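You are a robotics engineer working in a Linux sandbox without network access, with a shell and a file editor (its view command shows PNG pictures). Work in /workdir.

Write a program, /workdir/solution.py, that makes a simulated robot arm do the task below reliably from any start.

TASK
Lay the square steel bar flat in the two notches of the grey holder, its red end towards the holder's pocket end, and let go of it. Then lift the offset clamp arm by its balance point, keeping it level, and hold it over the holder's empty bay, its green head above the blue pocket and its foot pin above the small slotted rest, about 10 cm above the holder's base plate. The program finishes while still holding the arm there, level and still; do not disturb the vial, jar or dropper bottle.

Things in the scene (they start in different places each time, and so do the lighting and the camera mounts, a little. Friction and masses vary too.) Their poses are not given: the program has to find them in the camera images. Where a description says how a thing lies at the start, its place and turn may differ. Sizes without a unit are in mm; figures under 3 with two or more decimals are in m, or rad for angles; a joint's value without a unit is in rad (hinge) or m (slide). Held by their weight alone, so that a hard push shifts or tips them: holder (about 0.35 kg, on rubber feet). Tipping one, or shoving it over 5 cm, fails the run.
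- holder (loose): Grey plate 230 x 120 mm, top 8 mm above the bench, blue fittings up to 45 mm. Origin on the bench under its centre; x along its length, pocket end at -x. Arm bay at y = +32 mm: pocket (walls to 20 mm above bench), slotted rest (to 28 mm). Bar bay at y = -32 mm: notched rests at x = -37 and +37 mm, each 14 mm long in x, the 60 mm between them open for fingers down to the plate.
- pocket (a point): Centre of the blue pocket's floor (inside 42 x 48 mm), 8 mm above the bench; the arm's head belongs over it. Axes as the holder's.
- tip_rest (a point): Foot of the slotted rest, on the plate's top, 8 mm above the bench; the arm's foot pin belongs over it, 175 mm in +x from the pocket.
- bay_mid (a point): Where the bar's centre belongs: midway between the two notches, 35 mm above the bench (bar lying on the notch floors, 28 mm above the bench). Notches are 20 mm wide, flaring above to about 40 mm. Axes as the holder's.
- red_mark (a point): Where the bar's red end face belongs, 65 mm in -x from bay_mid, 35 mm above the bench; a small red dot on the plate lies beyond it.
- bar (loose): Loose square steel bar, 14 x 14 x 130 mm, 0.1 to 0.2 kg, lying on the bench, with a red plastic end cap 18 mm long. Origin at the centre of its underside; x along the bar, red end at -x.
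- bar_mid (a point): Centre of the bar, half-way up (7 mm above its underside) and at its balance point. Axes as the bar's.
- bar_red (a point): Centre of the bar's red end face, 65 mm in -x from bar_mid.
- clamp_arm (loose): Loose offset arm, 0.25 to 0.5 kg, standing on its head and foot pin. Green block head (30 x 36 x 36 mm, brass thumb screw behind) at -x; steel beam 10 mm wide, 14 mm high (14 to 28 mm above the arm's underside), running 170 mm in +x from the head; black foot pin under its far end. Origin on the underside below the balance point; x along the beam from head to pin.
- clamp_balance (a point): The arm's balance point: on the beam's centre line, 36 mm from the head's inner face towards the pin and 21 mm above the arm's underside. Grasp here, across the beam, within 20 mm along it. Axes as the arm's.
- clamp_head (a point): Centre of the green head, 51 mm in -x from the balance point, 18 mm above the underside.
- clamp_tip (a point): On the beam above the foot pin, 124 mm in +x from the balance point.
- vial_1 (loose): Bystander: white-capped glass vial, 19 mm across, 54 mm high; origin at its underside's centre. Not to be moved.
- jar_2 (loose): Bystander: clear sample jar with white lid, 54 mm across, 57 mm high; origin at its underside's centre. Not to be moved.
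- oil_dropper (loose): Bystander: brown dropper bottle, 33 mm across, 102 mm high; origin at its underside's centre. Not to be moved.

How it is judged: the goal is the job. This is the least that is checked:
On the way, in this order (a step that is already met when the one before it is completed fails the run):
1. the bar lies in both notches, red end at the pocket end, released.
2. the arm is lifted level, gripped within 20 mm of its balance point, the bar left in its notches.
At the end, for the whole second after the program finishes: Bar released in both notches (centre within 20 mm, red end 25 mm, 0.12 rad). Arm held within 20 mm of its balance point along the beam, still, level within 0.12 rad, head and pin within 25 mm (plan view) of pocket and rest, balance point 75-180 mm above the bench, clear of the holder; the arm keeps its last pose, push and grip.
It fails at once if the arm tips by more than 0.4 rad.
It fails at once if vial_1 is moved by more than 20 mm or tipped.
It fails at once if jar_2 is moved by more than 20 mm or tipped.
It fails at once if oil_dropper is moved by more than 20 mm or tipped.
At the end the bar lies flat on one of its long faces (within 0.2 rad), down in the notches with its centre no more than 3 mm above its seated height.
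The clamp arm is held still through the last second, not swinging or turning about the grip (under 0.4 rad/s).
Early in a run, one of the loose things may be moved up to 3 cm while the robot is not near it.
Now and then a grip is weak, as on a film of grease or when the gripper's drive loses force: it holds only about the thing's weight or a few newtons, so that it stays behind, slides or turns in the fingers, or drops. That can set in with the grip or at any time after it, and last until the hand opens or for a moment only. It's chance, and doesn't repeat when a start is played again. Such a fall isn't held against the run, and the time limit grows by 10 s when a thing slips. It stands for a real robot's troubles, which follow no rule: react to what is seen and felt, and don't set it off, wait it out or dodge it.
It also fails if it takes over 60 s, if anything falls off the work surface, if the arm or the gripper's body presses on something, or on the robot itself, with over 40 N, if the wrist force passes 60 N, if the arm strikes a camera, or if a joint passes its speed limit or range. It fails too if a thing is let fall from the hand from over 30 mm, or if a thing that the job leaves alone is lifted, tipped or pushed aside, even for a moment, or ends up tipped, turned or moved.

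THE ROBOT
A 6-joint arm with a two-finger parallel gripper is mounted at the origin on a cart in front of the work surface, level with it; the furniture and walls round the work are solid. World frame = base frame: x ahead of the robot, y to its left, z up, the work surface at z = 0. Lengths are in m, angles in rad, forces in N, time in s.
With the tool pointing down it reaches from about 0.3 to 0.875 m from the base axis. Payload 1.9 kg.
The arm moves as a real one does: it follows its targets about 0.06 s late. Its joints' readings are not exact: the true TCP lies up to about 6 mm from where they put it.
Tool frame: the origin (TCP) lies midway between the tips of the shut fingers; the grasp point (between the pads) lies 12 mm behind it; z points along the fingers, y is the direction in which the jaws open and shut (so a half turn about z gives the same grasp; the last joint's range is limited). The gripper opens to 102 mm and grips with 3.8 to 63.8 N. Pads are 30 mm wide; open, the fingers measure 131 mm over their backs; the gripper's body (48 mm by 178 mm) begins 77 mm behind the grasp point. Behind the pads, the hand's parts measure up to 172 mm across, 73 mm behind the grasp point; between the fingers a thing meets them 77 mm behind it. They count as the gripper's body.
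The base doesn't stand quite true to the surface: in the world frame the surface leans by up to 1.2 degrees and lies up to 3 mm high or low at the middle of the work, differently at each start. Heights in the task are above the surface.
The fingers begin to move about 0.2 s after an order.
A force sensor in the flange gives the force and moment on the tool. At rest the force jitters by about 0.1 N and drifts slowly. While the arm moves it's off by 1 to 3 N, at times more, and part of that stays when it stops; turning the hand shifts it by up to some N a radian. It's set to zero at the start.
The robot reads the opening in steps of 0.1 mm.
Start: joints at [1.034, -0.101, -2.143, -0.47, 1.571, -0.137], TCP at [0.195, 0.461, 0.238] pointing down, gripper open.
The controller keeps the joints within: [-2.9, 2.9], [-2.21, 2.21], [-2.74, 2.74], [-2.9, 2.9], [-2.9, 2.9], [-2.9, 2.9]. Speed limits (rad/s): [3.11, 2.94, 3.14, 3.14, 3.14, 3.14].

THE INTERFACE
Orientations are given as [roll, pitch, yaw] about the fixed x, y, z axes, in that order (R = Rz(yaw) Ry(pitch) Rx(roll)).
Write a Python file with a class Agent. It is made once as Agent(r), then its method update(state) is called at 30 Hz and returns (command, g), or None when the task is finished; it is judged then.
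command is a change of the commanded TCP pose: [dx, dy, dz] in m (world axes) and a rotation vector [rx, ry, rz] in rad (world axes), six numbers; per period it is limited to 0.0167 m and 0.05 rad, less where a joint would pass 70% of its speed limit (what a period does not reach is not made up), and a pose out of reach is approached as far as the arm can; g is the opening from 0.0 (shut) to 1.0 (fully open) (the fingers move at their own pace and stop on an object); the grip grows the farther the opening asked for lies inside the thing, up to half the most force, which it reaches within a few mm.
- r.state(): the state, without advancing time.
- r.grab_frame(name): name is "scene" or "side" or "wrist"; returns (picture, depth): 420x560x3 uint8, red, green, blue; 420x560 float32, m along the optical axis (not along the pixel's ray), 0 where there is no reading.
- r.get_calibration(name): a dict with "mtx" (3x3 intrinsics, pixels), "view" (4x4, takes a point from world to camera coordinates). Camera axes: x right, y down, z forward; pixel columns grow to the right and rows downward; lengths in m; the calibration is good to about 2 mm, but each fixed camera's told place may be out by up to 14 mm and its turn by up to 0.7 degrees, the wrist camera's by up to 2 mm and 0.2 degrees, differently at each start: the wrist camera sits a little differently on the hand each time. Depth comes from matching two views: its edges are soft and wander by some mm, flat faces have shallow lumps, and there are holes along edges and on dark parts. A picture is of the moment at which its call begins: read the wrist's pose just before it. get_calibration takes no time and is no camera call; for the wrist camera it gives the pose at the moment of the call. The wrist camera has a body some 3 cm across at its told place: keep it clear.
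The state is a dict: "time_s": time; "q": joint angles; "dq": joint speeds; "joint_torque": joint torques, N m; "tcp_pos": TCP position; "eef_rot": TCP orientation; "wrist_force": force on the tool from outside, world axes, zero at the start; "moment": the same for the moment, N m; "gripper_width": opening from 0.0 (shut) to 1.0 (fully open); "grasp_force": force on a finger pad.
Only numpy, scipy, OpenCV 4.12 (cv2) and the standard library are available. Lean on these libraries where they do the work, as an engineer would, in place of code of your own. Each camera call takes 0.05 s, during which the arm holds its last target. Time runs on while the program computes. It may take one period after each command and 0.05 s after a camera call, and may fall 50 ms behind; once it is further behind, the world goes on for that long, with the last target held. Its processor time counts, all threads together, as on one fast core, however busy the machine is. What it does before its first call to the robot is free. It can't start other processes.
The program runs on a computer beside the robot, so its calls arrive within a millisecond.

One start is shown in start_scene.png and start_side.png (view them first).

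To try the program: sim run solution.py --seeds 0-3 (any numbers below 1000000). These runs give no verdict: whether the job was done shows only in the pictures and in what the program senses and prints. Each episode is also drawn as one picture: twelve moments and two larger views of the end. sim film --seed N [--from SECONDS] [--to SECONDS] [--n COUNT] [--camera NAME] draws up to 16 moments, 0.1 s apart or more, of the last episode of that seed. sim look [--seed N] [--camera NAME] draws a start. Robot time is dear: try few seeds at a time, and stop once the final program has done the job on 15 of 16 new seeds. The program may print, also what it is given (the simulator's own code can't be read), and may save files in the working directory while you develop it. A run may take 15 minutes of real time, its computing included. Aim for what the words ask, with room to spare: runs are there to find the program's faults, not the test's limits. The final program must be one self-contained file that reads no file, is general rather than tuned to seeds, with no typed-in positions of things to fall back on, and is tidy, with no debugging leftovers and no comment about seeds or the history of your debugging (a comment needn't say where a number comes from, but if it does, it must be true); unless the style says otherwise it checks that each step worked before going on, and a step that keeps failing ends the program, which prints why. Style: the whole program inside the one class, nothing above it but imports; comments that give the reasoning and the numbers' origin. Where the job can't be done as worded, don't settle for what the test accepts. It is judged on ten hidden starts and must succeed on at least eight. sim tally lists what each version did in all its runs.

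```bash
cd /workdir; ls -la; sim --help; nproc; python3 -c "import cv2,scipy,numpy;print(cv2.__version__)"
```

View /workdir/start_scene.png

View /workdir/start_side.png

```text
total 612
drwxr-xr-x  3 agent agent   4096 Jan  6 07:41 .
drwxr-xr-x 23 root  root    4096 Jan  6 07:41 ..
drwxr-xr-x  2 agent agent   4096 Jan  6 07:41 pics
-rw-r--r--  1 agent agent 377947 Jan  1  1970 start_scene.png
-rw-r--r--  1 agent agent 229619 Jan  1  1970 start_side.png
usage: sim [-h] {run,look,film,tally} ...

positional arguments:
  {run,look,film,tally}

options:
  -h, --help            show this help message and exit
4
4.12.0
```

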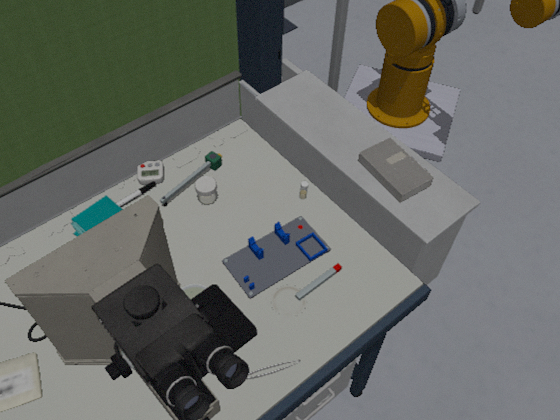

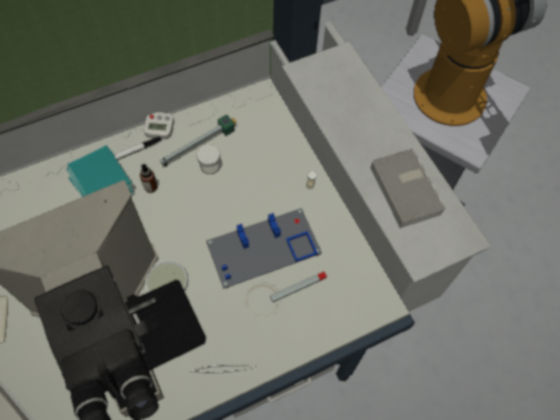

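```bash
cd /workdir; for c in run look film tally; do sim $c --help; done; ls pics; python3 -c "import matplotlib; print('mpl')"; for s in 1 2 3 4 5 6; do sim look --seed $s; done
```

```text
usage: sim run [-h] [--seeds SEEDS] [--film] program

positional arguments:
  program

options:
  -h, --help     show this help message and exit
  --seeds SEEDS
  --film
usage: sim look [-h] [--seed SEED] [--camera CAMERA]

options:
  -h, --help       show this help message and exit
  --seed SEED
  --camera CAMERA
usage: sim film [-h] [--seed SEED] [--from START] [--to STOP] [--n N]
                [--camera CAMERA]

options:
  -h, --help       show this help message and exit
  --seed SEED
  --from START
  --to STOP
  --n N
  --camera CAMERA
usage: sim tally [-h] [program]

positional arguments:
  program

options:
  -h, --help  show this help message and exit
picture: /workdir/pics/look_1.png
picture: /workdir/pics/look_2.png
picture: /workdir/pics/look_3.png
picture: /workdir/pics/look_4.png
picture: /workdir/pics/look_5.png
picture: /workdir/pics/look_6.png
Traceback (most recent call last):
  File "<string>", line 1, in <module>
    import matplotlib; print('mpl')
    ^^^^^^^^^^^^^^^^^
ModuleNotFoundError: No module named 'matplotlib'
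```

```bash
cd /workdir; python3 -c "
import cv2,numpy as np
im=[cv2.imread(f'pics/look_{i}.png') for i in range(1,7)]
print(im[0].shape)
cv2.imwrite('pics/m.png',np.vstack([np.hstack(im[:3]),np.hstack(im[3:])]))"
mkdir -p d
cat > cap.py <<'E'
import numpy as np, pickle, time
class Agent:
    def __init__(s,r): s.r=r
    def update(s,st):
        d={'st':st}
        for n in ('scene','side','wrist'):
            c=s.r.get_calibration(n); p,z=s.r.grab_frame(n); d[n]=(p,z,c)
            print(n,c, np.linalg.inv(c['view'])[:3,3])
        print(st)
        import os
        pickle.dump(d,open(f'd/cap_{len(os.listdir("d"))}.pkl','wb'))
        return None
E
sim run cap.py --seeds 1
```

View /workdir/pics/m.png

```text
(420, 560, 3)
seed 1: ran (1.45 s)
  peaks (forces smoothed over 0.04 s; joint_speed as a share of its limit): {'wrist_N': 0.02, 'joint_speed': 0.0}
  printed:
    scene {'mtx': array([[547.62042586,   0.        , 278.04661948],
           [  0.        , 547.62042586, 214.78184005],
           [  0.        ,   0.        ,   1.        ]]), 'view': array([[-0.33582455,  0.9418816 ,  0.00899508,  0.34575564],
           [ 0.74752592,  0.27231363, -0.60584675, -0.36310761],
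           [-0.5730854 , -0.19673416, -0.79553051,  1.62522994],
           [ 0.        ,  0.        ,  0.        ,  1.        ]])} [1.31894112 0.09295653 1.06982235]
    side {'mtx': array([[597.6677068 ,   0.        , 271.80954656],
           [  0.        , 597.6677068 , 207.08683489],
           [  0.        ,   0.        ,   1.        ]]), 'view': array([[-0.5914367 ,  0.80633519,  0.00511786,  0.47617993],
           [ 0.70612946,  0.52098075, -0.4795417 , -0.25267091],
           [-0.38933766, -0.28000469, -0.87750417,  1.54499256],
           [ 0.        ,  0.        ,  0.        ,  1.        ]])} [1.06157245 0.18028122 1.23213415]
    wrist {'mtx': array([[344.99653954,   0.        , 280.83232308],
           [  0.        , 344.99653954, 203.91561048],
           [  0.        ,   0.        ,   1.        ]]), 'view': array([[ 9.21036129e-01, -3.89476729e-01, -5.72237343e-04,
             2.00972255e-02],
           [-3.77353808e-01, -8.92729596e-01,  2.46247786e-01,
             4.51635341e-01],
           [-9.64186355e-02, -2.26587172e-01, -9.69206738e-01,
             5.36433566e-01],
           [ 0.00000000e+00,  0.00000000e+00,  0.00000000e+00,
             1.00000000e+00]])} [0.20363824 0.5325646  0.40871232]
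    {'time_s': 0.0, 'q': array([ 1.03400882, -0.10128659, -2.14341609, -0.4697967 ,  1.57080779,
           -0.13699889]), 'dq': array([-0.00041328,  0.00074053, -0.00195214,  0.00019153,  0.00343927,
            0.00292556]), 'joint_torque': array([-2.59910086e-01, -1.84336247e+01,  1.93167133e+01, -4.53246861e+00,
            1.22209846e-02,  3.33897023e-02]), 'tcp_pos': array([0.1943428 , 0.46015356, 0.23788903]), 'eef_rot': array([-3.14137146e+00,  1.52050753e-03,  1.17100787e+00]), 'wrist_force': array([0., 0., 0.]), 'moment': array([0.01318062, 0.00878657, 0.0049666 ]), 'grasp_force': 0.0, 'gripper_width': 1.000480580619851}
1 run
```

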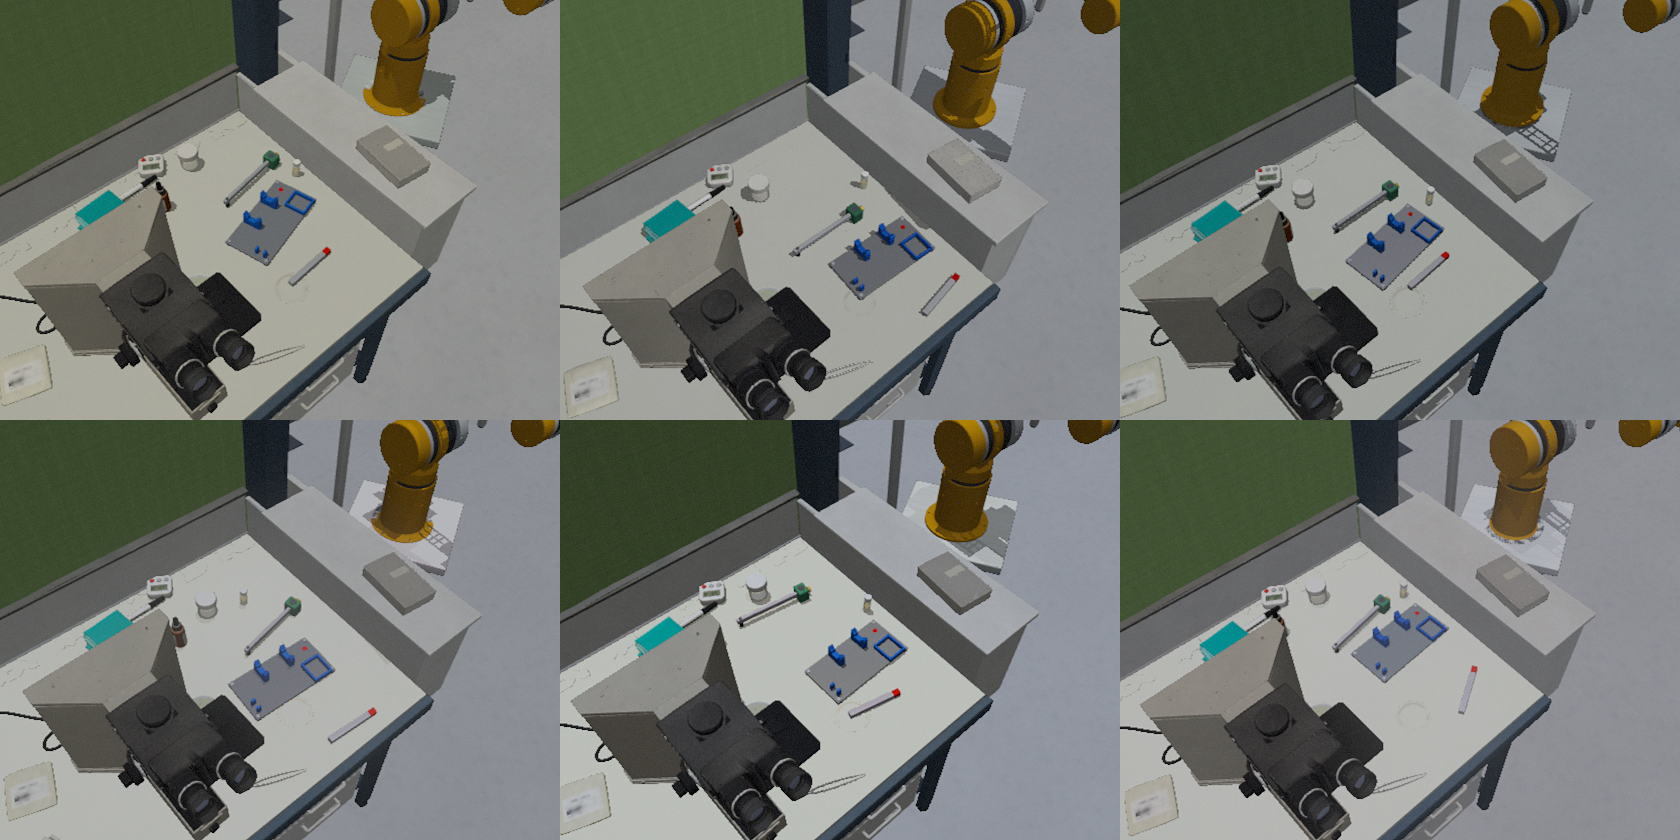

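```bash
cd /workdir; cat > util.py <<'E'
import numpy as np, cv2, pickle
def cloud(z,c):
    K=c['mtx'];T=np.linalg.inv(c['view'])
    v,u=np.mgrid[:z.shape[0],:z.shape[1]]
    P=np.stack([(u-K[0,2])/K[0,0]*z,(v-K[1,2])/K[1,1]*z,z],-1)
    return P@T[:3,:3].T+T[:3,3]
def top(frames,x0=0,x1=1.2,y0=-.6,y1=.6,res=.003,zmax=.5):
    H=np.full((int((x1-x0)/res),int((y1-y0)/res)),-1.);C=np.zeros(H.shape+(3,),np.uint8)
    P=np.vstack([cloud(z,c)[z>0] for p,z,c in frames]);col=np.vstack([p[z>0] for p,z,c in frames])
    o=np.argsort(P[:,2]);P=P[o];col=col[o]
    i=((x1-P[:,0])/res).astype(int);j=((y1-P[:,1])/res).astype(int)
    m=(i>=0)&(j>=0)&(i<H.shape[0])&(j<H.shape[1])
    H[i[m],j[m]]=P[m,2];C[i[m],j[m]]=col[m]
    return H,C
E
python3 -c "
from util import *
d=pickle.load(open('d/cap_0.pkl','rb'))
H,C=top([d['scene'],d['side']])
h=cv2.applyColorMap(np.clip((H+.02)/.5*255,0,255).astype(np.uint8),cv2.COLORMAP_TURBO)
o=cv2.resize(np.hstack([C[...,::-1],h]),None,fx=2,fy=2,interpolation=0)
for k in range(13):
  cv2.line(o,(0,int(k*66.67)),(1600,int(k*66.67)),(255,255,255),1);cv2.putText(o,'%.1f'%(1.2-k*.1),(0,int(k*66.67)-2),0,.4,(0,255,255))
  for off in(0,800):cv2.line(o,(off+int(k*66.67),0),(off+int(k*66.67),800),(255,255,255),1);cv2.putText(o,'%.1f'%(.6-k*.1),(off+int(k*66.67),12),0,.4,(0,255,255))
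cv2.imwrite('pics/m.png',o)
for x in np.arange(1.1,.1,-.04): print('%.2f'%x,' '.join('%4d'%(1000*H[int((1.2-x)/.003):int((1.2-x)/.003)+13,int((.6-y)/.003):int((.6-y)/.003)+13].max()) if 1 else '' for y in np.arange(.48,-.56,-.04)))
cv2.imwrite('pics/w.png',d['wrist'][0][...,::-1])
"
```

View /workdir/pics/m.png

View /workdir/pics/w.png

```text
1.10 -1000 -1000 -1000 -1000 -1000 -1000 -1000 -1000 -1000 -1000 -1000 -1000 -1000  352  371  361  347  318  136   53   15   10    0    3    9    5
1.06 -1000 -1000 -1000 -1000 -1000 -1000 -1000 -1000 -1000 -1000 -1000 -1000 -1000  374  365  358  348  336  337  321  192  110  240  277    7    7
1.02 -1000 -1000 -1000 -1000 -1000 -1000 -1000 -1000 -1000 -1000 -1000 -1000  -11  368  361  355  341  353  353  337  289  289  289  288  268  212
0.98 -1000 -1000 -1000 -1000 -1000 -1000 -1000 -1000 -1000 -1000 -1000  -28   -7    0  309  341  336  353  353  329  293  292  293  291  262  212
0.94 -1000 -1000 -1000 -1000 -1000 -1000 -1000 -1000 -1000 -1000 -1000   -2   -3    1  185  271  336  336  335  306  294  295  293  289  234  177
0.90 -1000 -1000 -1000 -1000 -1000 -1000 -1000 -1000 -1000 -1000  -15    0    0    1  163  166  197  173  282  294  294  295  293  260  215  153
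0.86 -1000 -1000 -1000 -1000 -1000 -1000 -1000 -1000 -1000 -1000   -4    0    0    0  107  161  164  163  118  294  295  294  289  212 -1000 -1000
0.82 -1000 -1000 -1000 -1000 -1000 -1000 -1000 -1000 -1000  -12   -2    0    2    1   15   32  140  144   67  295  296  296  262  185  156   83
0.78 -1000 -1000 -1000 -1000 -1000 -1000 -1000 -1000 -1000    0    0    1    3    4    3    2   19   59   32   18  295  287 -1000 -1000   80   87
0.74 -1000 -1000 -1000 -1000 -1000 -1000 -1000 -767    0    3    4    3    3    6   14    2    4    6    5    3   31  137  209  144   71   64
0.70 -1000 -1000 -1000 -1000 -1000 -751 -756  -19    4    5    4    0    4   19   16    9   15    4    4    4    7   83  104   83   81   46
0.66 -1000 -1000 -749 -750 -755 -752 -740    3    4    5    4    3    5   17    4   12   23   15   13    7    4    4   99   88   62   45
0.62 -746 -752 -750 -748 -745 -739  -16    2    5    6    7    6   16   15    4   12   17   39   43    6    7    8   52   87   37   21
0.58 -745 -752 -750 -749 -736 -738  -17  140  145    7    8    7    7    5    5   16   15   32   40   33   10    7    7   20   32   21
0.54 -747 -750 -740 -736 -728 -728 -733  148  151  151  147    7    9   10   19   22   41   39   17   32   13    8   10    8   31   29
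0.50 -738 -734 -732 -731 -730 -730  145  149  150  176  175  150  147   11   22   20   20   29   33   31   12   10   64   63   34  327
0.46 -736 -741 -734 -733 -734 -737  149  148  168  180  182  183  148  146  132   19   16   12   34   24   12   12   62   62  145  441
0.42 -737 -733 -735 -735 -732  136  148  151  175  181  182  182  181  154  154  149   57   36   45   11   12   15    8   29  408  422
0.38 -730 -732 -741 -734 -735 -328  125  149  151  177  182  181  182  153  152  152  152  149   44   19   12   13   13  164  404  348
0.34 -732 -733 -729 -733 -729   56   69 -723  136  148  175  182  166  153  153  152  156  156  153  135   13   13   13  376  386 -1000
0.30 -731 -731 -725 -727 -728   12    9 -745 -1000  102  141  152  155  153  154  155  158  159  156  153  150   11  169  368  314 -1000
0.26 -732 -730 -722 -725 -724  -28  -70 -1000 -1000 -1000  102  123  148  153  154  156  157  157  155  348  369  357  348  350 -1000 -1000
0.22 -729 -731 -731 -727 -600  474  472  447 -1000 -1000   63   71 -1000  139  153  156  159  156  155  355  355  342  337 -1000 -1000 -1000
0.18 -730 -729 -723 -728 -633  454  432  432   12   12   26   36   20   46   58  143  156  157  155  330  292 -1000 -1000 -1000 -1000 -1000
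0.14 -732 -726 -725 -733 -662  430 -256 -1000   14   16   15  328  331   30   43   29   88  152  152  295  291 -1000 -1000 -1000 -1000 -1000
```

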